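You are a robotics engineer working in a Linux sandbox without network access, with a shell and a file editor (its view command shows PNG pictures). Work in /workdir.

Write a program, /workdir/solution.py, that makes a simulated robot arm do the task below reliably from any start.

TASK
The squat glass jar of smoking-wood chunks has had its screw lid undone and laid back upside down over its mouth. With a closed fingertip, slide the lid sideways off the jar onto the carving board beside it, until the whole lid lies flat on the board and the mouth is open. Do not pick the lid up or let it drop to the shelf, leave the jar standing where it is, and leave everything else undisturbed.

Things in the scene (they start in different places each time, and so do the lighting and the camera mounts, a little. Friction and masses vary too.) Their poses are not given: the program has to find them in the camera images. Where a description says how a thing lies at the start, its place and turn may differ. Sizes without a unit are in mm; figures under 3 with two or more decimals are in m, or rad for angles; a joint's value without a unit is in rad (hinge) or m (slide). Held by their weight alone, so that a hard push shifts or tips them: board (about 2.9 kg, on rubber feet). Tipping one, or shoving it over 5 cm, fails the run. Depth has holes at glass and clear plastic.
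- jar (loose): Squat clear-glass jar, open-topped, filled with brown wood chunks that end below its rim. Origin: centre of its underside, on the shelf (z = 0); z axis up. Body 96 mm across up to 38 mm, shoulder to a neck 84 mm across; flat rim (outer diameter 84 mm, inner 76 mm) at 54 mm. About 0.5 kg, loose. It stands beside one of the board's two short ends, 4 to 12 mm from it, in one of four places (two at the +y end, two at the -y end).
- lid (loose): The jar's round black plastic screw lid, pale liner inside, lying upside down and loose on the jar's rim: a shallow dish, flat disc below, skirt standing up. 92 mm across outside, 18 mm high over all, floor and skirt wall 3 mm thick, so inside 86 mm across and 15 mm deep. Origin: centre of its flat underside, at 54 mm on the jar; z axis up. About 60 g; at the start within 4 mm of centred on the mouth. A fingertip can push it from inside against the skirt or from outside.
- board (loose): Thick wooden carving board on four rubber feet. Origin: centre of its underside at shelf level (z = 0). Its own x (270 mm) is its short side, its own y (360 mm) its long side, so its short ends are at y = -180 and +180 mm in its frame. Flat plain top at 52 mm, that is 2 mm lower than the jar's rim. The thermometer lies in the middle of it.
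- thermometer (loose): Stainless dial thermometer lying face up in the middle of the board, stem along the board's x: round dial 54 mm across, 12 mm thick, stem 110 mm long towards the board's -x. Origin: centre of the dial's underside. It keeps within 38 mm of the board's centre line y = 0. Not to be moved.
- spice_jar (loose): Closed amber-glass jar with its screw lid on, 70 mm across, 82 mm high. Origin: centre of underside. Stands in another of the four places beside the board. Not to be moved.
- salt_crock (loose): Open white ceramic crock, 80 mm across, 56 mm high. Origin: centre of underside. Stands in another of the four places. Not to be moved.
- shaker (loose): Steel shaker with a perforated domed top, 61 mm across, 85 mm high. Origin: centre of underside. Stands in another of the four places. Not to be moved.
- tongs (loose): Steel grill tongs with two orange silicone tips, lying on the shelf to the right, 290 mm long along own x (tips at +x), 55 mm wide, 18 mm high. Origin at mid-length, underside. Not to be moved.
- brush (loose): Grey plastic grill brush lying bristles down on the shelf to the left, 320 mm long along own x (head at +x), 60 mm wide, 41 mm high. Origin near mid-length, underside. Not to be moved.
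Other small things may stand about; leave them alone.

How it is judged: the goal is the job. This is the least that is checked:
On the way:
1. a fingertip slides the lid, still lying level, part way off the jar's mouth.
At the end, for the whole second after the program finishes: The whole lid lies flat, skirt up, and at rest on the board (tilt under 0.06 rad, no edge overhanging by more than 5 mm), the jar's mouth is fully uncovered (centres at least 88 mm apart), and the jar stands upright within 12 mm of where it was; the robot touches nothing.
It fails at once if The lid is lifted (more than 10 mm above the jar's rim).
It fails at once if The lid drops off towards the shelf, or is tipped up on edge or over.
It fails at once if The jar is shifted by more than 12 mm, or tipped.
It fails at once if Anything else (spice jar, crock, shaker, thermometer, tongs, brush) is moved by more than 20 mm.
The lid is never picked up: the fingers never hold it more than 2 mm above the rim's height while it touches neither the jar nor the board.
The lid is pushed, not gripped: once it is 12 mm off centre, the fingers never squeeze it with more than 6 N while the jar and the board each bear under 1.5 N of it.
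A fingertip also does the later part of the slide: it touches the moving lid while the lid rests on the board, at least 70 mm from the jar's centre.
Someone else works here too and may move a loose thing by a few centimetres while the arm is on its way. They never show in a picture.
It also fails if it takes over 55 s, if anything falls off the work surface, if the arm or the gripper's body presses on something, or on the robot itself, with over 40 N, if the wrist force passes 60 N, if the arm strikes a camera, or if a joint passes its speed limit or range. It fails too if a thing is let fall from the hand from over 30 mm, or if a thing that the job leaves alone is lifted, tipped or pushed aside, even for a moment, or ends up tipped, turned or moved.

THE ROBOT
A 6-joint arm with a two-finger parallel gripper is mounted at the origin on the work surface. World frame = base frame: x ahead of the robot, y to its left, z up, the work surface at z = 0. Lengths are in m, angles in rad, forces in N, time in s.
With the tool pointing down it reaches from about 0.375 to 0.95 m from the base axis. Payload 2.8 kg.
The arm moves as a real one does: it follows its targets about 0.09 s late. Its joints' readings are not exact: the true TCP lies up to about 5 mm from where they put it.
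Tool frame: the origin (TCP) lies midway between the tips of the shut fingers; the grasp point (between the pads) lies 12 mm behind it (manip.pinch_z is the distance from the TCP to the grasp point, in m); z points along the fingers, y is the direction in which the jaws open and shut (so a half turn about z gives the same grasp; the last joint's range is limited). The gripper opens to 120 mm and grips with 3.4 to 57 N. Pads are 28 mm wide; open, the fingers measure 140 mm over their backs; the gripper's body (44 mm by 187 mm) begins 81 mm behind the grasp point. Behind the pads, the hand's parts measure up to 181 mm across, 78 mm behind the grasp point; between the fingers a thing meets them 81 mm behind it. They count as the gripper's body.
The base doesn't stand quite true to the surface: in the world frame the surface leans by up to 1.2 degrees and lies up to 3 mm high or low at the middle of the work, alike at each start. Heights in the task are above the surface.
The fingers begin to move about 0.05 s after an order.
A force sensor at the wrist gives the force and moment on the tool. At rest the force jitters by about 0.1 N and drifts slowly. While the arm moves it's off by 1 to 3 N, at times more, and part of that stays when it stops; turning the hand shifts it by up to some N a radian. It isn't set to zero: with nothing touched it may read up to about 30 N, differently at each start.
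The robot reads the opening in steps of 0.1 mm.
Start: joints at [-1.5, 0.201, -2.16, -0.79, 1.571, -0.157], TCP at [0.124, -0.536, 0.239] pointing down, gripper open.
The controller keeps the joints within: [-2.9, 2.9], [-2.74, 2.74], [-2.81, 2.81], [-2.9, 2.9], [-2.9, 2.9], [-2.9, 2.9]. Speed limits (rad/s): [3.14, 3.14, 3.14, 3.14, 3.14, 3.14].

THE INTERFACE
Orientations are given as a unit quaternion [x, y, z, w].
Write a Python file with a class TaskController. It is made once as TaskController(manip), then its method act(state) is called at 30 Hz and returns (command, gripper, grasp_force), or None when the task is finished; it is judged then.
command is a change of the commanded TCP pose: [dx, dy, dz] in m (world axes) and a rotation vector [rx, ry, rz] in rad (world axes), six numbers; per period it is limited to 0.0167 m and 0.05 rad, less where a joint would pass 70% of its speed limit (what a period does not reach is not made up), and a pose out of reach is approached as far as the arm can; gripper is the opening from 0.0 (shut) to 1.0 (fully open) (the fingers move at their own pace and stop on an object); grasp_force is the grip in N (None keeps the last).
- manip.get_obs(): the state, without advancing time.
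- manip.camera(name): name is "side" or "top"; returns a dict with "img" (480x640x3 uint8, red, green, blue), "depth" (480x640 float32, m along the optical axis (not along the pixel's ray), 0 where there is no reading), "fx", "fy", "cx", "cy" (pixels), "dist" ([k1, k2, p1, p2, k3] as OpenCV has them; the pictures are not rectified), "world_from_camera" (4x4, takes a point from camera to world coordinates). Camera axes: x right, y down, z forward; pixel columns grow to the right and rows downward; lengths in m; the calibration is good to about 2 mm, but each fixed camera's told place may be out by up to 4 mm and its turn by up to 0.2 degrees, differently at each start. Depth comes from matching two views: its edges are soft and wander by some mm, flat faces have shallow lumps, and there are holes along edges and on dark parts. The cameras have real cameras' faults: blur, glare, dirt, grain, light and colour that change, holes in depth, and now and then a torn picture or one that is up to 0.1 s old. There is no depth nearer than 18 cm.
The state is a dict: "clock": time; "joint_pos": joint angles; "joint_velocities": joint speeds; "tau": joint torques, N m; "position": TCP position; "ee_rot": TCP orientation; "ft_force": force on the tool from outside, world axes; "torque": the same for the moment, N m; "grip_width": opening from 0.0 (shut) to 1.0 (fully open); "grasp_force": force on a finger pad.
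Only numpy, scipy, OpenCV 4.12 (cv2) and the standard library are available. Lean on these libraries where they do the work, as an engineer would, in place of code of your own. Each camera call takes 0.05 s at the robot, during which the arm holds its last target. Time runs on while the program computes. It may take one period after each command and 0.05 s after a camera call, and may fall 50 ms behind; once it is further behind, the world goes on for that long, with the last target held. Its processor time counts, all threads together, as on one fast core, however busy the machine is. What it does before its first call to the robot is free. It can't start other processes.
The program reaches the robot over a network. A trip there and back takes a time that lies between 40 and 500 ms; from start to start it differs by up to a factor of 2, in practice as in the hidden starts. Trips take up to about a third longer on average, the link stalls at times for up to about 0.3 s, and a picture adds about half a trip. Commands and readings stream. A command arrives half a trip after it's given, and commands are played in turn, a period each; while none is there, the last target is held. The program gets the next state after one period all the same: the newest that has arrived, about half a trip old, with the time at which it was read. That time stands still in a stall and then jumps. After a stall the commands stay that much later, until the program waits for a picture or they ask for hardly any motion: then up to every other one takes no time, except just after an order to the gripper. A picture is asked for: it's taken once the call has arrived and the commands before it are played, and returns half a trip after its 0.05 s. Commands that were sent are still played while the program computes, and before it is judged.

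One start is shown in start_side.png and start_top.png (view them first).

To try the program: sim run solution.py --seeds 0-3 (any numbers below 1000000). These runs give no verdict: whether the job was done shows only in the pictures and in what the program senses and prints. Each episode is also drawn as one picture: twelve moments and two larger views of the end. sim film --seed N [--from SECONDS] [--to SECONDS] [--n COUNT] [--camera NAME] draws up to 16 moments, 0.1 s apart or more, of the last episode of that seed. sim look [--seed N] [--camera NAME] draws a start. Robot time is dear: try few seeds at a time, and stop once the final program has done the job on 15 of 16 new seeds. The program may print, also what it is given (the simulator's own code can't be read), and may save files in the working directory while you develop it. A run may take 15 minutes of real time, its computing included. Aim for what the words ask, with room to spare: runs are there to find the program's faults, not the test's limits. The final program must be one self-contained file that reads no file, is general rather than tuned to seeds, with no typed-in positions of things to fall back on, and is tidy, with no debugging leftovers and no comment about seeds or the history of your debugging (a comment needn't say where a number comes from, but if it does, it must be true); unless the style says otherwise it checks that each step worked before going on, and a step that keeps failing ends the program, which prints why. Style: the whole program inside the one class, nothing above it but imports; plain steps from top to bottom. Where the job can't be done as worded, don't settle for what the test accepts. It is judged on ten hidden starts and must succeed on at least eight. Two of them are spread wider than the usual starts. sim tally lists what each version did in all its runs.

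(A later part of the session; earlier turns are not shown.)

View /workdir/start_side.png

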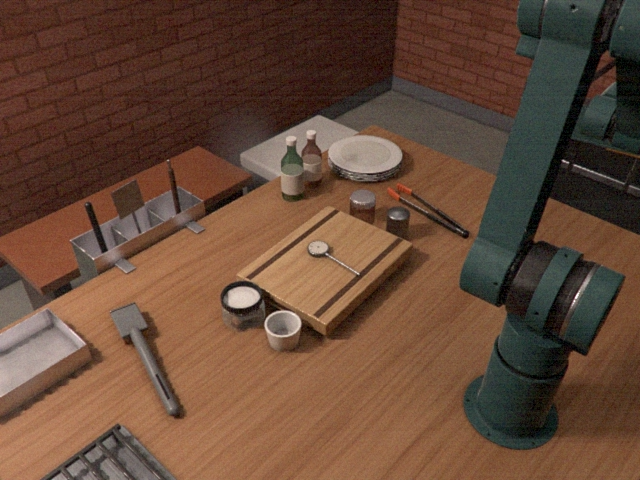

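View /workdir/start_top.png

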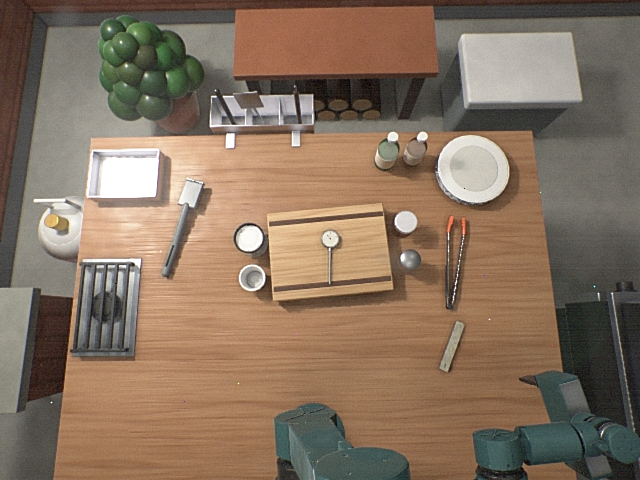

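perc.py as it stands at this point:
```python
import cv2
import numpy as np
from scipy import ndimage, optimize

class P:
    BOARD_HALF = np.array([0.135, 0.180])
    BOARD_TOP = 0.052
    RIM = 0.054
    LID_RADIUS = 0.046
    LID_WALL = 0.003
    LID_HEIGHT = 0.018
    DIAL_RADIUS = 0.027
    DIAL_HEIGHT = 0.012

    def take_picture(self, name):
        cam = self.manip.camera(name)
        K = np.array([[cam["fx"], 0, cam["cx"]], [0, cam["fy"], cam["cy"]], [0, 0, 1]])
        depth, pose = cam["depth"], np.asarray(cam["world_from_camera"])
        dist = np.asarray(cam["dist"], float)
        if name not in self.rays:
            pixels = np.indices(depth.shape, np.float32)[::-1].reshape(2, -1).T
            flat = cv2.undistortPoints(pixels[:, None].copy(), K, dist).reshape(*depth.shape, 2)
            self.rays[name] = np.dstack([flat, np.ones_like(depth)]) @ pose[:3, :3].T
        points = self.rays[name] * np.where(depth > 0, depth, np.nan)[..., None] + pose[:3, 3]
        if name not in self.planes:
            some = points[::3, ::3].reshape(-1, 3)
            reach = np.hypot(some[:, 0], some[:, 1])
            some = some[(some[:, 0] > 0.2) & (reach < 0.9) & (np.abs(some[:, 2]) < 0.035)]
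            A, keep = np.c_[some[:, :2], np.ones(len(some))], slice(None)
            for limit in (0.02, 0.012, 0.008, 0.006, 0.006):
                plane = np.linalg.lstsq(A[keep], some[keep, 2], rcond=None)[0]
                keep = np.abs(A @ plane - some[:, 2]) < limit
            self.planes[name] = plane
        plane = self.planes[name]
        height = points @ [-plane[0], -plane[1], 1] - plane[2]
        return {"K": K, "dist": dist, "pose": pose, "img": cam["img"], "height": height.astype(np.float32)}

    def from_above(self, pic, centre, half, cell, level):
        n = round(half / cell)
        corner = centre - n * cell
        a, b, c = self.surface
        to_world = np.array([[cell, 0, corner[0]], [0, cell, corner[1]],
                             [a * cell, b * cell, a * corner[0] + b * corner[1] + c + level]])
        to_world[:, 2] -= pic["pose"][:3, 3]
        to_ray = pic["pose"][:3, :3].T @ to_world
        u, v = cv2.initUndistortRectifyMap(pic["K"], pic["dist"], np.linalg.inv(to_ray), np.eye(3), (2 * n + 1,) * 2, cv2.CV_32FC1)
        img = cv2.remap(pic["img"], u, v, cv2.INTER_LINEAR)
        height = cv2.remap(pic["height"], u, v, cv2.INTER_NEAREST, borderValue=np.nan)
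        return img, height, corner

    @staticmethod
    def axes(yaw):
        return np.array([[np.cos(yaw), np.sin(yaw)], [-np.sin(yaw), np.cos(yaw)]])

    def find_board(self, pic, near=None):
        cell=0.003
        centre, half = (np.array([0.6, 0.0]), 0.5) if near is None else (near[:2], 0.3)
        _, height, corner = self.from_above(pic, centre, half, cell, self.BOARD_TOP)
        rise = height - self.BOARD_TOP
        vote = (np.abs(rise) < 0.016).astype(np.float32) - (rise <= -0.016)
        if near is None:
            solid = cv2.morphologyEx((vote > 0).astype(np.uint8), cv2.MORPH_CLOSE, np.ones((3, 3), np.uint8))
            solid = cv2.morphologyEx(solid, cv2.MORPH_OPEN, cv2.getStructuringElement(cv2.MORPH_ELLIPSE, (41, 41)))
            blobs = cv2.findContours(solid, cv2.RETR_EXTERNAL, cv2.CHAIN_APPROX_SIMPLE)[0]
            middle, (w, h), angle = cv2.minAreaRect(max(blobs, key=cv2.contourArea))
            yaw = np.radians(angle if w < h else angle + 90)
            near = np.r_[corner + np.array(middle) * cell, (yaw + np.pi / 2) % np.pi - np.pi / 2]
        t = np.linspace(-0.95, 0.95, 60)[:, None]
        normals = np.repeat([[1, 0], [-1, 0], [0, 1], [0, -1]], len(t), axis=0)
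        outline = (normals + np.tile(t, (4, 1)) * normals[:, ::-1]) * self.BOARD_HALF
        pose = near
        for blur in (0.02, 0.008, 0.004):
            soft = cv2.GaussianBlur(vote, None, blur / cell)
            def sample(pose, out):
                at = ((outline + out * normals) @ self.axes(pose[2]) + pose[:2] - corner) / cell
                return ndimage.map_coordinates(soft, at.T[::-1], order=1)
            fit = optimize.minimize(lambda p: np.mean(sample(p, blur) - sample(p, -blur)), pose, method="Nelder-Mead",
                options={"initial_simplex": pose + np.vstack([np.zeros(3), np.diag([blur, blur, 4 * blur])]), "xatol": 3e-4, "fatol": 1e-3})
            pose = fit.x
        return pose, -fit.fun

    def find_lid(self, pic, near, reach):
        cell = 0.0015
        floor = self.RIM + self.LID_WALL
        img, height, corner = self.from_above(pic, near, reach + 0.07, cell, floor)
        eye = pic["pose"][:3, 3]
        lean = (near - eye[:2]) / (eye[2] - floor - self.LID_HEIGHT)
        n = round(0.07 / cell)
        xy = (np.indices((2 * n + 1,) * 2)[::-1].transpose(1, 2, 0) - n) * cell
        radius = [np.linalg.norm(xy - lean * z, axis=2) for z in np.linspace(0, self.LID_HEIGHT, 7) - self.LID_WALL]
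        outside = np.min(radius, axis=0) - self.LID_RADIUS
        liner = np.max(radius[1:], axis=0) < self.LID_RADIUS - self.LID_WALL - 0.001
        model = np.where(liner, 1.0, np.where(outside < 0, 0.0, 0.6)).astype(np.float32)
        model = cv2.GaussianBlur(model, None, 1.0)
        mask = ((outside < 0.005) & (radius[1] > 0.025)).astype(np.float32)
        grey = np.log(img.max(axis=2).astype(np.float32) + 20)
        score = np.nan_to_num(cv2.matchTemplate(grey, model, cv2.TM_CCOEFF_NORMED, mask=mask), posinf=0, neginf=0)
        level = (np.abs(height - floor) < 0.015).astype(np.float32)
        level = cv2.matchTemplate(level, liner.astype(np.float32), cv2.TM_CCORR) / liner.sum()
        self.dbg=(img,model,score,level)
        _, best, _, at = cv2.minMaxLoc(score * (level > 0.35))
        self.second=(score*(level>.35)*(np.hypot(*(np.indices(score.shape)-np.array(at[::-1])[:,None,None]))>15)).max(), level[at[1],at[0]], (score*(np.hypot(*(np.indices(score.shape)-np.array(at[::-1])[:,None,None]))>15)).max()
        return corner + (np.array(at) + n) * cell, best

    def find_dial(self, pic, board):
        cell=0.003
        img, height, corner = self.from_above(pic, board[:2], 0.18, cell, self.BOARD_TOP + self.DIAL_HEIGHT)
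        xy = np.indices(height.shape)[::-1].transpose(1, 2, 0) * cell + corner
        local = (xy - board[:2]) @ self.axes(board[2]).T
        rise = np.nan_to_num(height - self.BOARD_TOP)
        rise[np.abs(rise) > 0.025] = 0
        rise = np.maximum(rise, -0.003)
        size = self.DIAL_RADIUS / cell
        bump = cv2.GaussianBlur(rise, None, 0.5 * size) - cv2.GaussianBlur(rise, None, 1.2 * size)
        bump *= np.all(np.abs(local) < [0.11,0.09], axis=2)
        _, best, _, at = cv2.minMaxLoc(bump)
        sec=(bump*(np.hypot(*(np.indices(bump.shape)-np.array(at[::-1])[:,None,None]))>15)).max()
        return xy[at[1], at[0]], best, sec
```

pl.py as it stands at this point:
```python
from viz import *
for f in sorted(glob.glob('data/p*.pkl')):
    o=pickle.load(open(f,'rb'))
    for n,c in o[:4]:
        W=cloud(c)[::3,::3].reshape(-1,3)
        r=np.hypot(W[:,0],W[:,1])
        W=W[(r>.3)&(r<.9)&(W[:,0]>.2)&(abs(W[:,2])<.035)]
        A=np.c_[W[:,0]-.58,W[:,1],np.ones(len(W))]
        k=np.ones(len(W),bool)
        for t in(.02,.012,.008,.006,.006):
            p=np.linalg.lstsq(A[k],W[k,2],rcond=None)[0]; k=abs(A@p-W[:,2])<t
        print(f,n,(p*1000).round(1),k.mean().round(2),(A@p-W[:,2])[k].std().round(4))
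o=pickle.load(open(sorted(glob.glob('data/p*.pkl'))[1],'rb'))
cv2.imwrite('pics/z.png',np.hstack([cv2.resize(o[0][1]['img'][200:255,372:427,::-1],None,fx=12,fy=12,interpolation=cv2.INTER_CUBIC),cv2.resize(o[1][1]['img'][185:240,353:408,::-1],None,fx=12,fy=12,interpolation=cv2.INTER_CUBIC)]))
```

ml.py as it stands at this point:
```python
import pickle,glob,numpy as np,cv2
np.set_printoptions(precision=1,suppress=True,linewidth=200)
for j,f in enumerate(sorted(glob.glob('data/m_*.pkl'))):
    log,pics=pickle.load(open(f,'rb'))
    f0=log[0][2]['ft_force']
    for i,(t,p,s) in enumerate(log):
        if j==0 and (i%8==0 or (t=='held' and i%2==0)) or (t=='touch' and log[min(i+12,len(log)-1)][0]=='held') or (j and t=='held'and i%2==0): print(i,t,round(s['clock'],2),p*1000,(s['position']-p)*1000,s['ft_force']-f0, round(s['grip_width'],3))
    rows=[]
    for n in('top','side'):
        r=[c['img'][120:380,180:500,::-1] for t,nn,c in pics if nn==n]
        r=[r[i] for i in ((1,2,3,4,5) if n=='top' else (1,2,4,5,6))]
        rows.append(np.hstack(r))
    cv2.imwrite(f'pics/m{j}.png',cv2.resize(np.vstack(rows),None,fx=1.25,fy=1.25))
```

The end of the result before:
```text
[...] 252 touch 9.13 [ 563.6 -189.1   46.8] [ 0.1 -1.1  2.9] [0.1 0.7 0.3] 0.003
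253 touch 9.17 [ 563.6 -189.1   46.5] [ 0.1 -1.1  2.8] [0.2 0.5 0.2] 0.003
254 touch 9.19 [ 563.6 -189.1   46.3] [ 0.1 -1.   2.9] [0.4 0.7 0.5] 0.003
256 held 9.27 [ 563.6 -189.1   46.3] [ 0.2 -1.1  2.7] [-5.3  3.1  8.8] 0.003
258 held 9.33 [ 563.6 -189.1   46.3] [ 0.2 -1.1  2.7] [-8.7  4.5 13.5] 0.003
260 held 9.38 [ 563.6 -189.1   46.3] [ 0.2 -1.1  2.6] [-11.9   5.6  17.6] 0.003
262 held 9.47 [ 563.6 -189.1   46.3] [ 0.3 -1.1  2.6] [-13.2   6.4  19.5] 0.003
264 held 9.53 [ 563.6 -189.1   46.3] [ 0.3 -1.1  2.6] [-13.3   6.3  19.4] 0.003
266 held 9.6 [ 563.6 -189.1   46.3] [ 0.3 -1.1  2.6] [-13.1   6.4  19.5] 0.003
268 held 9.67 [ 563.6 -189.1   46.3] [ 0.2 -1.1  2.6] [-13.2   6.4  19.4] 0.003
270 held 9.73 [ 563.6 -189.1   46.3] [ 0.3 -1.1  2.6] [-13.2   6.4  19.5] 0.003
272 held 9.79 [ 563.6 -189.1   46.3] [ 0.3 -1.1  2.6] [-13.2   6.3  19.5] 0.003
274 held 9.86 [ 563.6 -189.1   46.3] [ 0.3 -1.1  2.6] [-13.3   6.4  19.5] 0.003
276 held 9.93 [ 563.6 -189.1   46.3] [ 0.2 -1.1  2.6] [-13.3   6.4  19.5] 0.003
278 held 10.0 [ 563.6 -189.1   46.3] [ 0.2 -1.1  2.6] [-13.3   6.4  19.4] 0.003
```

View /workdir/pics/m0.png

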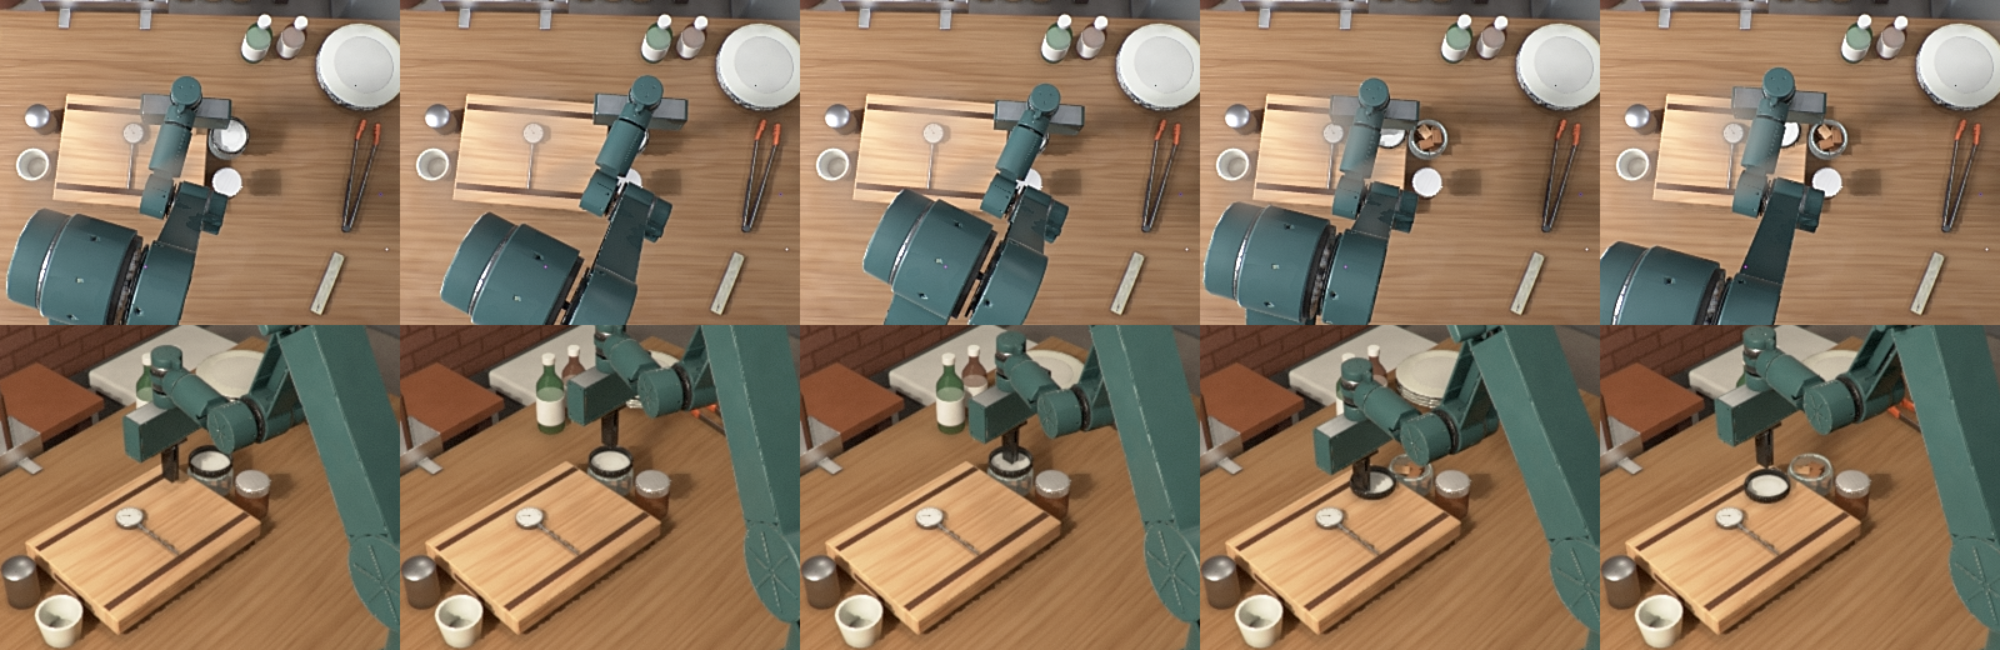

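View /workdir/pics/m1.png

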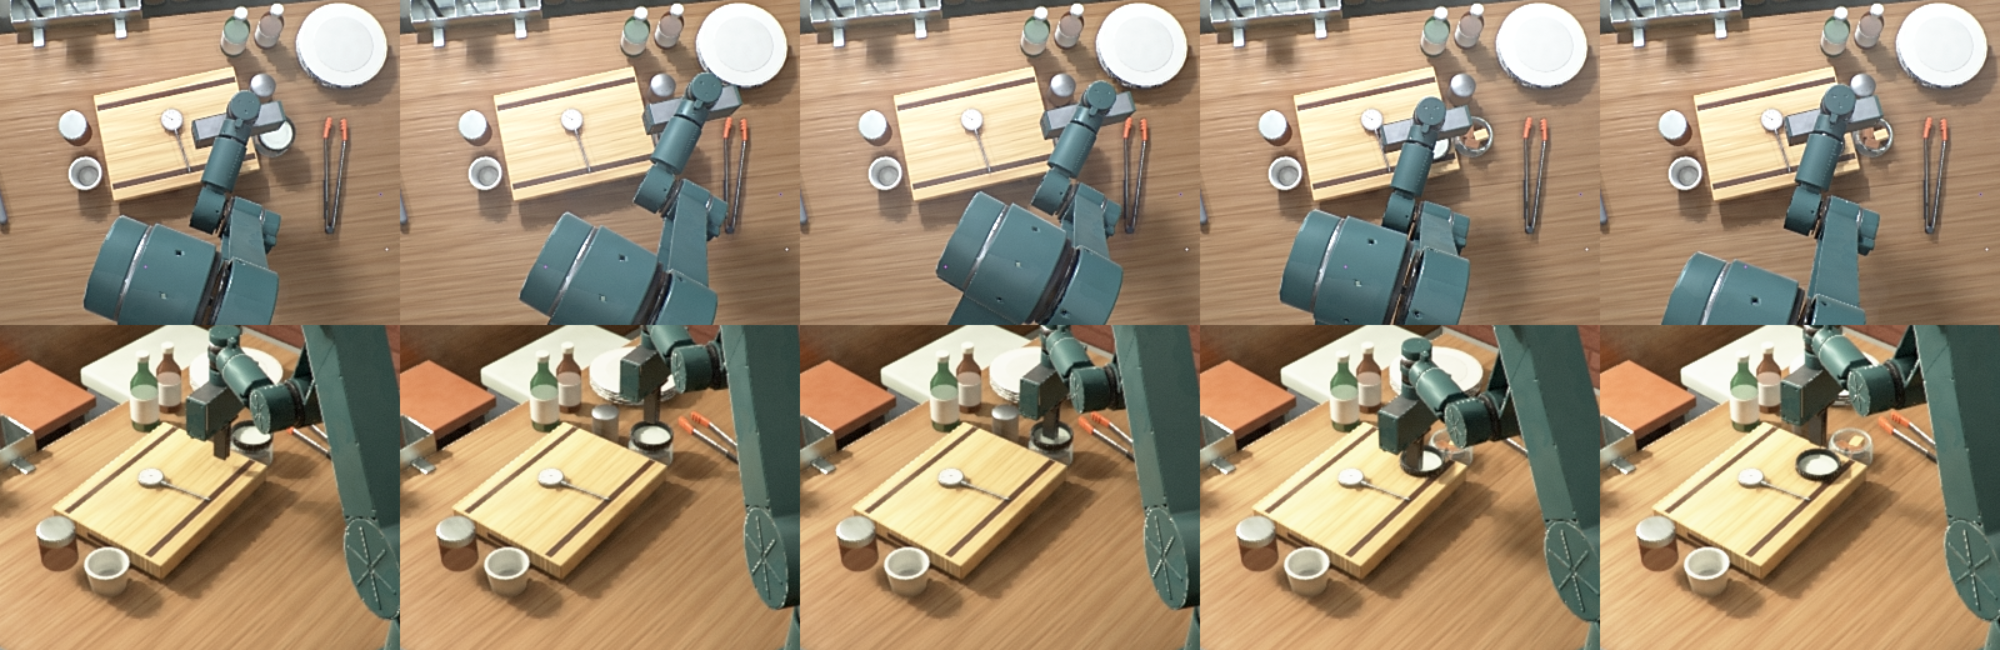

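```bash
cd /workdir; cat > solution.py <<'E'
import cv2
import numpy as np
from scipy import ndimage, optimize
from scipy.spatial.transform import Rotation


class TaskController:
    """Slides the upturned lid off the jar onto the board.

    The shut fingertip goes into the lid's dish and draws it along by its skirt, so the lid
    trails behind the finger and cannot veer off. Places come from the cameras, height from
    a touch on the board. Lengths are in m; a "level" is a height above the work surface.
    """

    # Sizes of the things.
    BOARD_HALF = np.array([0.135, 0.180])
    BOARD_TOP = 0.052
    JAR_RIM = 0.054
    JAR_FROM_BOARD = 0.056      # jar's centre to the board's end
    LID_RADIUS = 0.046
    LID_WALL = 0.003
    LID_HEIGHT = 0.018
    DIAL_RADIUS = 0.027
    DIAL_HEIGHT = 0.012
    THERMOMETER_BAND = 0.038

    # The stroke.
    HOVER_LEVEL = 0.115         # clears the tallest vessel beside the board
    TIP_IN_LID = 0.009          # above the lid's underside: clear of its floor, well below its brim
    LID_TRAIL = 0.030           # fingertip to lid's centre when the finger bears on the skirt
    WIDEST_SPAN = 0.084         # with the board further from the jar's centre the lid would drop
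    EDGE_MARGIN = 0.005         # the lid is done when it is this far inside the board's edges

    # Robot and senses.
    CAMERAS = ("top", "side")
    PERIOD = 1 / 30
    GRIP_FORCE = 20.0
    TOUCH_SPEED = 0.003
    TOUCH_FORCE = 2.5
    BLOCKED_FORCE = 7.0
    LAST_STROKE_TIME = 43.0

    def __init__(self, manip):
        self.manip = manip
        self.state = None
        self.target = None          # commanded TCP position
        self.facing = None          # commanded TCP orientation
        self.rays = {}              # per camera: each pixel's ray in the world
        self.depth_plane = {}       # per camera: the work surface as its depth shows it
        self.camera_shift = {}      # per camera: sideways correction of its told place
        self.board_bias = {}        # per camera: its board pose less the best one
        self.surface = None         # (a, b, c) of the work surface z = a x + b y + c
        self.touch_offset = 0.0     # commanded z at the board's top less the z the cameras give
        self.board = None           # x, y, yaw
        self.lid = None             # x, y
        self.dial = None            # x, y
        self.steps = self.job()

    def act(self, state):
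        self.state = state
        try:
            return next(self.steps), 0.0, self.GRIP_FORCE
        except StopIteration:
            return None
        except RuntimeError as reason:
            print(f"Stopped: {reason}")
            return None

    # ------------------------------------------------------------------ the job

    def job(self):
        """The whole task; yields one command per period."""
        self.target = np.array(self.state["position"], float)
        self.facing = Rotation.from_quat(self.state["ee_rot"])

        # 1. Find the board, the lid and the thermometer while the arm is out of the way.
        self.survey()

        # 2. Swing over the board with the fingers shut, and feel for the height of its top.
        yield from self.swing_to(self.lid_goal())
        if self.state["grip_width"] > 0.03:
            raise RuntimeError("the fingers did not shut")
        yield from self.touch_board()

        # 3. Hover over the lid and look again, since things may have been moved meanwhile.
        yield from self.hover_and_look()

        # 4. Slide the lid and look where it got to; stroke again if it is not well on the board.
        aim = np.zeros(2)
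        for _ in range(3):
            if self.state["clock"] > self.LAST_STROKE_TIME:
                raise RuntimeError("no time is left for another stroke")
            if self.lid_overhang() > self.LID_RADIUS + self.WIDEST_SPAN:
                raise RuntimeError("the jar is too far from the board for the lid to bridge the gap")
            goal = self.lid_goal()
            unhindered = yield from self.slide_lid(goal + aim)
            yield from self.hover_and_look()
            if self.lid_overhang() < -self.EDGE_MARGIN:
                print(f"Done: the lid lies {-1000 * self.lid_overhang():.0f} mm inside the board's edge.")
                return
            if unhindered and np.linalg.norm(goal - self.lid) < 0.03:
                aim += goal - self.lid
        raise RuntimeError("three strokes did not bring the whole lid onto the board")

    def survey(self):
        """First look: fixes the work surface, finds the things and lines up the two cameras."""
        for _ in range(4):
            self.depth_plane.clear()
            self.camera_shift = {name: np.zeros(2) for name in self.CAMERAS}
            self.board_bias = {name: np.zeros(3) for name in self.CAMERAS}
            top, side = pictures = [self.take_picture(name) for name in self.CAMERAS]
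            rough = self.rough_board(top)
            if rough is None:
                continue

            # Depth gives the surface's lean well but its height poorly; that is within 3 mm of zero.
            self.surface = np.mean(list(self.depth_plane.values()), axis=0)
            height = self.surface @ [*rough[:2], 1]
            self.surface[2] += np.clip(height, -0.003, 0.003) - height

            self.board, board_score = self.find_board([top], rough)
            to_jar = (self.BOARD_HALF[1] + self.JAR_FROM_BOARD) * self.axes(self.board[2])[1]
            ends = [self.find_lid(top, self.board[:2] + sign * to_jar, 0.13) for sign in (1, -1)]
            from_top, top_score = max(ends, key=lambda found: found[1])
            from_side, side_score = self.find_lid(side, from_top, 0.025)
            if board_score < 0.6 or min(top_score, side_score) < 0.55:
                continue

            self.lid = (from_top + from_side) / 2
            self.camera_shift = {"top": self.lid - from_top, "side": self.lid - from_side}
            for picture in pictures:
                picture["eye"][:2] += self.camera_shift[picture["name"]]
            self.board[:2] += self.camera_shift["top"]
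            self.board_bias["side"] = self.find_board([side], self.board)[0] - self.board
            self.dial = self.board[:2].copy()
            self.update_dial(pictures)
            return
        raise RuntimeError("the board and the lid were not found in the pictures")

    def touch_board(self):
        """Creeps down onto the board until the wrist feels it, and notes the height."""
        spot = self.target[:2].copy()
        expected = self.point(spot, self.BOARD_TOP)[2]
        yield from self.move_to(self.point(spot, self.BOARD_TOP + 0.014), 0.15)
        yield from self.wait(0.2)
        sag = self.state["position"][2] - self.target[2]
        unloaded = self.state["ft_force"][2]
        while self.target[2] > expected - 0.016 and self.state["clock"] < self.LAST_STROKE_TIME:
            if self.state["ft_force"][2] - unloaded > self.TOUCH_FORCE:
                yield from self.wait(0.3)
                if self.state["ft_force"][2] - unloaded > self.TOUCH_FORCE:
                    self.touch_offset = self.state["position"][2] - sag - expected
                    yield from self.glide(self.point(spot, self.HOVER_LEVEL), 0.1)
                    return
            # Never lead the last reading by much: this bounds the force if the link stalls.
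            lead = self.state["position"][2] - sag - self.target[2]
            drop = self.TOUCH_SPEED * self.PERIOD if lead < 0.002 else 0.0
            yield self.command(self.target - [0, 0, drop], self.facing)
        yield from self.move_to(self.point(spot, self.HOVER_LEVEL), 0.1)
        raise RuntimeError("the fingertip did not feel the board where it was seen")

    def hover_and_look(self):
        """Hovers over the lid until a fresh look shows it and the board where they were expected."""
        level = self.HOVER_LEVEL
        for _ in range(6):
            yield from self.move_to(self.point(self.lid, level), 0.12)
            pictures = [self.take_picture(name) for name in self.CAMERAS]
            self.update_dial(pictures)

            board, board_score = self.find_board(pictures, self.board)
            shift = (board - self.board) * [1, 1, self.BOARD_HALF[1]]
            board_moved = board_score > 0.4 and np.linalg.norm(shift) > 0.007
            if board_moved:
                self.board = board

            sightings = [self.find_lid(picture, self.lid, 0.12) for picture in pictures]
            lid, lid_score = max(sightings, key=lambda found: found[1])
            if lid_score < 0.6:
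                # The hand may hide the lid: lift it out of the line of sight.
                level = min(level + 0.05, 0.27)
                yield from self.glide(self.point(self.lid, level), 0.12)
                continue
            lid_moved = np.linalg.norm(lid - self.lid) > 0.008
            self.lid = lid
            if not lid_moved and not board_moved:
                return
        raise RuntimeError("no steady view of the lid and the board could be had")

    def slide_lid(self, goal):
        """Draws the lid to the goal from inside and lifts out. False if something was in the way."""
        start = self.lid
        way = (goal - start) / np.linalg.norm(goal - start)
        entry = self.point(start, self.lid_level(start) + self.TIP_IN_LID)
        end = self.point(goal + self.LID_TRAIL * way, self.BOARD_TOP + self.TIP_IN_LID)

        yield from self.move_to(self.point(start, self.HOVER_LEVEL), 0.12)
        unhindered = yield from self.move_to(entry, 0.04, guarded=True)
        if unhindered:
            unhindered = yield from self.move_to(end, 0.035, guarded=True)
            # Leave the skirt before rising, so that the finger cannot hook it.
            yield from self.glide(self.target - np.r_[0.02 * way, 0], 0.04)
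            self.lid = goal if unhindered else self.target[:2].copy()
        yield from self.glide(self.point(self.target[:2], self.HOVER_LEVEL), 0.08)
        return unhindered

    # ------------------------------------------------------------------ geometry

    @staticmethod
    def axes(yaw):
        """Rows: the x and y axes of a frame turned by yaw."""
        return np.array([[np.cos(yaw), np.sin(yaw)], [-np.sin(yaw), np.cos(yaw)]])

    def on_board(self, xy):
        """World xy in the board's frame."""
        return (xy - self.board[:2]) @ self.axes(self.board[2]).T

    def point(self, xy, level):
        """The TCP target that puts the fingertip at this level over xy."""
        return np.r_[xy, self.surface @ [*xy, 1] + level + self.touch_offset]

    def lid_level(self, xy):
        """Level of the lid's underside if its centre is at xy."""
        over_board = np.all(np.abs(self.on_board(xy)) < self.BOARD_HALF)
        return self.BOARD_TOP if over_board else self.JAR_RIM

    def lid_overhang(self):
        """How far the lid reaches past the board's edge; negative when it is wholly on it."""
        return np.max(np.abs(self.on_board(self.lid)) + self.LID_RADIUS - self.BOARD_HALF)

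    def lid_goal(self):
        """A place straight in from the lid, between the board's end and the thermometer."""
        x, y = self.on_board(self.lid)
        side = np.sign(y)
        room = self.BOARD_HALF - self.LID_RADIUS
        taken = max(self.THERMOMETER_BAND, side * self.on_board(self.dial)[1] + self.DIAL_RADIUS + 0.005)
        goal = [np.clip(x, 0.025 - room[0], room[0] - 0.025),
                side * min(taken + self.LID_RADIUS + 0.03, room[1] - 0.01)]
        return self.board[:2] + goal @ self.axes(self.board[2])

    # ------------------------------------------------------------------ motion

    def command(self, target, facing):
        change = np.r_[target - self.target, (facing * self.facing.inv()).as_rotvec()]
        self.target, self.facing = target, facing
        return change

    def wait(self, seconds):
        for _ in range(round(seconds / self.PERIOD)):
            yield np.zeros(6)

    def ease(self, seconds):
        """Progress from 0 to 1, one value per period, starting and ending at rest."""
        t = np.linspace(0, 1, int(seconds / self.PERIOD) + 2)[1:]
        return t * t * (3 - 2 * t)

    def glide(self, goal, speed):
        """Commands a straight move at this mean speed, without waiting for the arm."""
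        start = self.target
        length = np.linalg.norm(goal - start)
        for share in self.ease(max(length / speed, np.sqrt(6 * length))):
            yield self.command(start + share * (goal - start), self.facing)

    def settle(self):
        """Waits until fresh readings show the arm at rest at its target."""
        calm, last = 0, self.state
        for _ in range(round(3 / self.PERIOD)):
            yield np.zeros(6)
            if self.state["clock"] > last["clock"]:
                near = np.linalg.norm(self.state["position"] - self.target) < 0.005
                still = np.linalg.norm(self.state["position"] - last["position"]) < 0.0003
                calm, last = calm + 1 if near and still else 0, self.state
            if calm >= 3:
                return
        raise RuntimeError("the arm did not come to rest at its target")

    def move_to(self, goal, speed, guarded=False):
        """Moves straight to the goal. A guarded move stops and gives False if it meets resistance."""
        unloaded = np.array(self.state["ft_force"])
        for part in (self.glide(goal, speed), self.settle()):
            for command in part:
                yield command
                if guarded and np.linalg.norm(self.state["ft_force"] - unloaded) > self.BLOCKED_FORCE:
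                    return False
        return True

    def swing_to(self, xy):
        """Swings round the base at the present height, turning the hand to lie along the board."""
        start, first = self.target, self.facing
        goal = np.r_[xy, start[2]]
        turn = (Rotation.from_euler("xz", [np.pi, self.board[2]]) * first.inv()).as_rotvec()
        radii = np.linalg.norm([start[:2], xy], axis=1)
        for share in self.ease(max(np.linalg.norm(goal - start) / 0.25, np.linalg.norm(turn) / 0.6)):
            at = start + share * (goal - start)
            at[:2] *= np.interp(share, [0, 1], radii) / np.linalg.norm(at[:2])
            yield self.command(at, Rotation.from_rotvec(share * turn) * first)
        yield from self.settle()

    # ------------------------------------------------------------------ vision

    def take_picture(self, name):
        """A camera's picture, with each pixel's level (NaN where there is no depth)."""
        shot = self.manip.camera(name)
        matrix = np.array([[shot["fx"], 0, shot["cx"]], [0, shot["fy"], shot["cy"]], [0, 0, 1]])
        dist, depth = np.asarray(shot["dist"], float), shot["depth"]
        pose = np.asarray(shot["world_from_camera"])
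        if name not in self.rays:
            pixels = self.cells(depth.shape).astype(np.float32).reshape(-1, 1, 2)
            flat = cv2.undistortPoints(pixels, matrix, dist).reshape(*depth.shape, 2)
            self.rays[name] = np.dstack([flat, np.ones_like(depth)]) @ pose[:3, :3].T
        points = self.rays[name] * np.where(depth > 0, depth, np.nan)[..., None] + pose[:3, 3]
        if name not in self.depth_plane:
            self.depth_plane[name] = self.fit_surface(points[::3, ::3].reshape(-1, 3))
        a, b, c = self.depth_plane[name]
        return {"name": name, "matrix": matrix, "dist": dist, "turn": pose[:3, :3],
                "eye": pose[:3, 3] + np.r_[self.camera_shift[name], 0], "img": shot["img"],
                "level": (points @ [-a, -b, 1] - c).astype(np.float32)}

    @staticmethod
    def cells(shape):
        """Column and row of every cell of an image."""
        return np.indices(shape)[::-1].transpose(1, 2, 0)

    @staticmethod
    def fit_surface(points):
        """Plane through the low points within reach ahead of the robot, outliers trimmed."""
        x, y, z = points.T
        points = points[(x > 0.2) & (np.hypot(x, y) < 0.9) & (np.abs(z) < 0.035)]
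        terms, keep = np.c_[points[:, :2], np.ones(len(points))], slice(None)
        for limit in (0.02, 0.012, 0.008, 0.006, 0.006):
            plane = np.linalg.lstsq(terms[keep], points[keep, 2], rcond=None)[0]
            keep = np.abs(terms @ plane - points[:, 2]) < limit
        return plane

    @staticmethod
    def from_above(picture, surface, level, centre, half, cell):
        """Redraws a picture as a square map of the plane at this level: columns are x, rows y.

        Returns the colours, the height over that plane of what is seen, and the first cell's xy.
        """
        count = round(half / cell)
        corner = centre - count * cell
        a, b, c = surface
        to_world = np.array([[cell, 0, corner[0]], [0, cell, corner[1]],
                             [a * cell, b * cell, a * corner[0] + b * corner[1] + c + level]])
        to_world[:, 2] -= picture["eye"]
        u, v = cv2.initUndistortRectifyMap(
            picture["matrix"], picture["dist"], np.linalg.inv(picture["turn"].T @ to_world),
            np.eye(3), (2 * count + 1, 2 * count + 1), cv2.CV_32FC1)
        colour = cv2.remap(picture["img"], u, v, cv2.INTER_LINEAR)
        seen = cv2.remap(picture["level"], u, v, cv2.INTER_NEAREST, borderValue=np.nan)
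        return colour, seen - level, corner

    def rough_board(self, picture):
        """Pose of the largest broad patch at the board's level within reach, or None."""
        cell = 0.004
        _, rise, corner = self.from_above(picture, self.depth_plane[picture["name"]], self.BOARD_TOP,
                                          np.array([0.6, 0.0]), 0.55, cell)
        patch = (np.abs(rise) < 0.016).astype(np.uint8)
        patch = cv2.morphologyEx(patch, cv2.MORPH_CLOSE, np.ones((3, 3), np.uint8))
        patch = cv2.morphologyEx(patch, cv2.MORPH_OPEN, cv2.getStructuringElement(cv2.MORPH_ELLIPSE, (31, 31)))
        outlines = cv2.findContours(patch, cv2.RETR_EXTERNAL, cv2.CHAIN_APPROX_SIMPLE)[0]
        if not outlines:
            return None
        middle, (width, length), angle = cv2.minAreaRect(max(outlines, key=cv2.contourArea))
        yaw = np.radians(angle if width < length else angle + 90)
        return np.r_[corner + cell * np.array(middle), (yaw + np.pi / 2) % np.pi - np.pi / 2]

    def find_board(self, pictures, near):
        """Fits the board's outline to the step in depth at its edge. Returns pose and score.

        A cell votes +1 at the board's level, -1 below it and 0 if hidden. A clear view scores about 1.
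        """
        cell = 0.003
        maps = []
        for picture in pictures:
            _, rise, corner = self.from_above(picture, self.surface, self.BOARD_TOP, near[:2], 0.3, cell)
            votes = (np.abs(rise) < 0.016).astype(np.float32) - (rise <= -0.016)
            maps.append((votes, corner, self.board_bias[picture["name"]]))
        along = np.linspace(-0.95, 0.95, 60)[:, None]
        outward = np.repeat([[1, 0], [-1, 0], [0, 1], [0, -1]], len(along), axis=0)
        edge = (outward + np.tile(along, (4, 1)) * outward[:, ::-1]) * self.BOARD_HALF

        def cost(pose, soft_maps, blur):
            total = 0.0
            for votes, corner, bias in soft_maps:
                x, y, yaw = pose + bias
                for side in (1, -1):
                    at = ((edge + side * blur * outward) @ self.axes(yaw) + [x, y] - corner) / cell
                    total += side * ndimage.map_coordinates(votes, at.T[::-1], order=1).mean()
            return total / len(soft_maps)

        pose = near
        for blur in (0.02, 0.008, 0.004):
            soft_maps = [(cv2.GaussianBlur(votes, None, blur / cell), *rest) for votes, *rest in maps]
            simplex = pose + np.vstack([np.zeros(3), np.diag([blur, blur, 4 * blur])])
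            fit = optimize.minimize(cost, pose, (soft_maps, blur), method="Nelder-Mead",
                                    options={"initial_simplex": simplex, "xatol": 3e-4, "fatol": 1e-3})
            pose = fit.x
        return pose, -fit.fun

    @staticmethod
    def best_match(image, model, compared, at_level, flat):
        """Cell at which the model's centre fits best, and the correlation there.

        Only the model's `compared` cells count, and most of its `flat` cells must lie on `at_level`.
        """
        score = cv2.matchTemplate(image.astype(np.float32), cv2.GaussianBlur(model.astype(np.float32), None, 1.0),
                                  cv2.TM_CCOEFF_NORMED, mask=compared.astype(np.float32))
        share = cv2.matchTemplate(at_level.astype(np.float32), flat.astype(np.float32), cv2.TM_CCORR) / flat.sum()
        _, best, _, at = cv2.minMaxLoc(np.nan_to_num(score, posinf=0, neginf=0) * (share > 0.6))
        return np.array(at) + len(model) // 2, best

    def find_lid(self, picture, near, reach):
        """Matches a drawing of the black dish and its pale liner. Returns xy and score."""
        cell, count = 0.0015, 47
        floor = self.lid_level(near) + self.LID_WALL
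        colour, rise, corner = self.from_above(picture, self.surface, floor, near, reach + count * cell, cell)

        # Seen from the camera, each higher ring of the skirt appears shifted further away.
        eye = picture["eye"]
        lean = (near - eye[:2]) / (eye[2] - floor - self.LID_HEIGHT)
        xy = (self.cells((2 * count + 1, 2 * count + 1)) - count) * cell
        rings = [np.linalg.norm(xy - lean * z, axis=2) for z in np.linspace(0, self.LID_HEIGHT, 7) - self.LID_WALL]
        outside = np.min(rings, axis=0) - self.LID_RADIUS
        liner = np.max(rings[1:], axis=0) < self.LID_RADIUS - self.LID_WALL - 0.001
        model = np.where(liner, 1.0, np.where(outside < 0, 0.0, 0.6))
        compared = (outside < 0.005) & (rings[1] > 0.025)

        brightness = np.log(colour.max(axis=2) + 20.0)
        at, score = self.best_match(brightness, model, compared, np.abs(rise) < 0.015, liner)
        return corner + cell * at, score

    def find_dial(self, picture):
        """Matches the thermometer's dial, a disc bluer than the wood round it. Returns xy and score."""
        cell, count = 0.002, 20
        colour, rise, corner = self.from_above(picture, self.surface, self.BOARD_TOP + self.DIAL_HEIGHT,
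                                               self.board[:2], 0.16, cell)
        radius = cell * np.linalg.norm(self.cells((2 * count + 1, 2 * count + 1)) - count, axis=2)
        bare = np.linalg.norm(corner + cell * self.cells(rise.shape) - self.lid, axis=2) > self.LID_RADIUS
        compared = radius < count * cell
        at, score = self.best_match(colour[..., 2], radius < self.DIAL_RADIUS - 0.003, compared,
                                    bare & (np.abs(rise + self.DIAL_HEIGHT / 2) < 0.016), compared)
        return corner + cell * at, score

    def update_dial(self, pictures):
        """Takes the clearest sighting of the dial; if it is hidden, its last place stands."""
        dial, score = max((self.find_dial(picture) for picture in pictures), key=lambda found: found[1])
        if score > 0.65:
            self.dial = dial
E
cat > wrap.txt <<'E'


import pickle as _pk, os as _os, time as _t
_Base = TaskController
class TaskController(_Base):
    def __init__(s, manip):
        s._m=manip; s._pics=[]; s._log=[]; np.set_printoptions(precision=1,suppress=True)
        super().__init__(s)
    def camera(s,n):
        c=s._m.camera(n); s._pics.append((s.state['clock'],n,c)); return c
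    def find_lid(s,p,*a):
        r=super().find_lid(p,*a); print(f"  t={s.state['clock']:.1f} lid",p['name'],r[0]*1000,round(r[1],2),'local',s.on_board(r[0])*1000); return r
    def find_dial(s,p):
        r=super().find_dial(p); print("     dial",p['name'],s.on_board(r[0])*1000,round(r[1],2)); return r
    def find_board(s,p,n):
        r=super().find_board(p,n); print("     board",len(p),r[0]*1000,round(r[1],2)); return r
    def slide_lid(s,g):
        print('  stroke to',s.on_board(g)*1000,'touch',round(s.touch_offset*1000,1),'surface',s.surface*1000)
        i=len(s._log); r=yield from super().slide_lid(g)
        F=np.array([l[1]['ft_force'] for l in s._log[i:]]); print('  unhindered',r,'maxF',np.abs(F-F[0]).max(0)); return r
    def act(s,st):
        r=super().act(st); s._log.append((s.target.copy(),st))
        if r is None:
            _pk.dump((s._log,s._pics,s.board,s.lid,s.surface),open(f'/workdir/data/r_{int(s._pics[0][2]["world_from_camera"][0,3]*1e5)}.pkl','wb'))
            print('  file',int(s._pics[0][2]["world_from_camera"][0,3]*1e5))
        return r
E
cat solution.py wrap.txt > dbg.py
cat > tp2.py <<'E'
import pickle,glob,time,numpy as np
from solution import TaskController as T
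np.set_printoptions(precision=1,suppress=True)
class M:
    def camera(s,n): return s.c[n]
def go(seq):
    m=M(); p=T(m); m.c=seq[0][1]; p.survey(); print('survey',p.board*1000,p.on_board(p.lid)*1000,p.on_board(p.dial)*1000,p.camera_shift['top']*1000,p.board_bias['side']*1000)
    l0=p.lid
    for tag,c in seq[1:]:
        m.c=c; t=time.process_time(); pics=[p.take_picture(n) for n in p.CAMERAS]
        if tag in('mid','end'): p.lid=l0; p.lid=p.lid_goal()
        b,q=p.find_board(pics,p.board); b2,q2=p.find_board(pics,p.board+[.03,-.035,.1])
        print(' ',tag,'board',(b-p.board)*1000,round(q,2),(b2-p.board)*1000,'lid',[(str(p.on_board(x)*1000),round(s,2)) for x,s in [p.find_lid(k,p.lid,.12) for k in pics]],'dial',[(str(p.on_board(x)*1000),round(s,2)) for x,s in [p.find_dial(k) for k in pics]],round(time.process_time()-t,2))
for f in sorted(glob.glob('data/p*.pkl')):
    o=pickle.load(open(f,'rb')); go([('',dict(o[i:i+2])) for i in range(0,8,2)])
for f in sorted(glob.glob('data/m_*.pkl')):
    d={}
    for t,n,c in pickle.load(open(f,'rb'))[1]: d.setdefault(t,{})[n]=c
    go(list(d.items()))
E
python3 tp2.py
```

```text
survey [556.1 -92.2  -3.8] [-63.  235.8] [28.   0.1] [0.7 3. ] [ -9.9   6.3 -11.4]
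   board [0.9 0.7 1.3] 0.82 [1.  0.  3.5] lid [('[-61.5 235.8]', 0.89), ('[-63.  235.8]', 0.83)] dial [('[28.   0.1]', 0.92), ('[30.   0.1]', 0.91)] 0.17
   board [-0.4 -0.2 10.9] 0.83 [-0.4 -0.2 10.9] lid [('[-61.5 235.8]', 0.88), ('[-63.  235.8]', 0.83)] dial [('[28.   0.1]', 0.92), ('[30.   0.1]', 0.91)] 0.16
   board [-0.  -0.1 -2.7] 0.89 [-0.2 -0.2  0.2] lid [('[-61.5 235.8]', 0.88), ('[-63.  235.8]', 0.83)] dial [('[28.   0.1]', 0.92), ('[30.   0.1]', 0.91)] 0.16
survey [608.8 -59.3 105.4] [ -58.8 -235.8] [30.5  2.8] [ 0.  -1.5] [-6.7  7.   9.9]
   board [-0.1  0.6 -4.1] 0.95 [-0.2  0.4 -2.9] lid [('[ -58.8 -235.8]', 0.91), ('[ -58.8 -235.8]', 0.83)] dial [('[30.5  2.8]', 0.83), ('[30.3  0.8]', 0.79)] 0.19
   board [-0.4  0.5 -4.3] 0.87 [-0.3  0.6 -3.2] lid [('[ -58.8 -235.8]', 0.9), ('[ -58.8 -235.8]', 0.83)] dial [('[30.5  2.8]', 0.83), ('[30.3  0.8]', 0.76)] 0.15
   board [-0.3 -0.6 -9. ] 0.93 [-0.2 -0.4 -9.4] lid [('[ -58.8 -235.8]', 0.91), ('[ -58.8 -235.8]', 0.83)] dial [('[30.5  2.8]', 0.79), ('[30.3  0.8]', 0.79)] 0.15
survey [ 603.8  -15.7 -116.2] [  53.  -237.4] [40.   2.6] [0.8 0.8] [-6.1  8.  -3.9]
   board [-0.3 -0.2 -3.9] 0.87 [-0.2 -0.4 -4.2] lid [('[  53.  -237.4]', 0.88), ('[  53.  -237.4]', 0.89)] dial [('[40.   2.6]', 0.86), ('[40.   2.6]', 0.84)] 0.15
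   board [-0.4  0.2 -4.8] 0.89 [-0.2  0.3 -6. ] lid [('[  53.  -237.4]', 0.89), ('[  53.  -237.4]', 0.89)] dial [('[40.   2.6]', 0.86), ('[40.   2.6]', 0.84)] 0.15
   board [-0.2 -0.4 -1.4] 0.85 [-0.1 -0.4 -2.1] lid [('[  53.  -237.4]', 0.89), ('[  53.  -237.4]', 0.89)] dial [('[40.   2.6]', 0.86), ('[40.   2.6]', 0.84)] 0.15
survey [549.2  66.5 -58. ] [  57.1 -235.7] [41.9  2.4] [-3.   4.5] [-7.3  1.8  0.5]
   board [-1.4 -0.8  0.1] 0.94 [-1.4 -0.6 -0.3] lid [('[  57.1 -235.7]', 0.86), ('[  57.1 -235.7]', 0.9)] dial [('[41.9  2.4]', 0.93), ('[42.3 -3.6]', 0.9)] 0.15
   board [-0.3 -0.5  4.4] 0.92 [-0.2 -0.4  3.1] lid [('[  57.1 -235.7]', 0.86), ('[  57.1 -235.7]', 0.9)] dial [('[41.9  2.4]', 0.92), ('[42.3 -3.6]', 0.9)] 0.15
   board [-0.4 -0.7 -0.3] 0.95 [-0.3 -0.6 -1.2] lid [('[  57.1 -235.7]', 0.86), ('[  57.1 -235.7]', 0.9)] dial [('[41.9  2.4]', 0.93), ('[42.3 -3.6]', 0.9)] 0.15
survey [549.2  66.5 -58. ] [  57.1 -235.7] [41.9  2.4] [-3.   4.5] [-7.3  1.8  0.5]
  overboard board [-0.7 -1.1  0.4] 0.74 [-0.6 -1.   0.9] lid [('[  55.6 -235.8]', 0.74), ('[  57.1 -235.7]', 0.83)] dial [('[41.9  2.4]', 0.91), ('[42.2 -1.6]', 0.9)] 0.15
  overlid board [-0.2 -1.8 -1.6] 0.8 [-0.1 -1.8 -0.8] lid [('[  53.1 -115.7]', 0.36), ('[  57.2 -237.2]', 0.87)] dial [('[41.9  2.4]', 0.92), ('[42.3 -3.6]', 0.9)] 0.16
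  in board [-1.  -1.1  0.9] 0.69 [-0.8 -1.2  1.8] lid [('[  53.1 -115.7]', 0.35), ('[  55.6 -235.8]', 0.64)] dial [('[41.9  2.4]', 0.92), ('[42.3 -3.6]', 0.9)] 0.15
  mid board [ 0.4 -0.9  1.3] 0.71 [ 0.6 -1.   1.8] lid [('[ -34.5 -141.8]', 0.46), ('[  61.3 -134.8]', 0.46)] dial [('[41.9  2.4]', 0.92), ('[42.2 -1.6]', 0.9)] 0.15
  end board [ 0.3 -0.4 12.1] 0.76 [ 0.3 -0.3 11.5] lid [('[ -22.3 -144.1]', 0.51), ('[  61.9 -119.7]', 0.85)] dial [('[41.9  2.4]', 0.92), ('[42.2 -1.6]', 0.91)] 0.15
survey [608.8 -59.3 105.4] [ -58.8 -235.8] [30.5  2.8] [ 0.  -1.5] [-6.7  7.   9.9]
  overboard board [ 0.4 -1.2 -3.5] 0.74 [ 0.4 -1.3 -3.7] lid [('[ -60.6 -238.6]', 0.5), ('[ -58.8 -235.8]', 0.68)] dial [('[30.5  2.8]', 0.82), ('[30.3  0.8]', 0.77)] 0.16
  overlid board [ 0.6 -1.6 -2.3] 0.84 [ 0.6 -1.8 -1.8] lid [('[ -58.8 -136.3]', 0.4), ('[ -58.8 -235.8]', 0.79)] dial [('[30.3  0.8]', 0.79), ('[30.3  0.8]', 0.78)] 0.16
  in board [ 0.6 -0.4 -0.8] 0.8 [ 0.6 -0.2 -1.2] lid [('[  54.  -139.1]', 0.38), ('[ -59.  -237.3]', 0.52)] dial [('[30.3  0.8]', 0.79), ('[30.3  0.8]', 0.78)] 0.17
  mid board [ 0.6 -0.4 -2.7] 0.76 [ 0.7 -0.5 -3.2] lid [('[ 54.3 -71.7]', 0.41), ('[ -63.4 -128.6]', 0.5)] dial [('[30.5  2.8]', 0.79), ('[30.3  0.8]', 0.72)] 0.17
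  end board [-0.  -0.5 -6.9] 0.73 [-0.  -0.4 -7.5] lid [('[ 54.3 -85.2]', 0.34), ('[ -58.5 -111. ]', 0.75)] dial [('[30.3  0.8]', 0.81), ('[30.3  0.8]', 0.73)] 0.17
```

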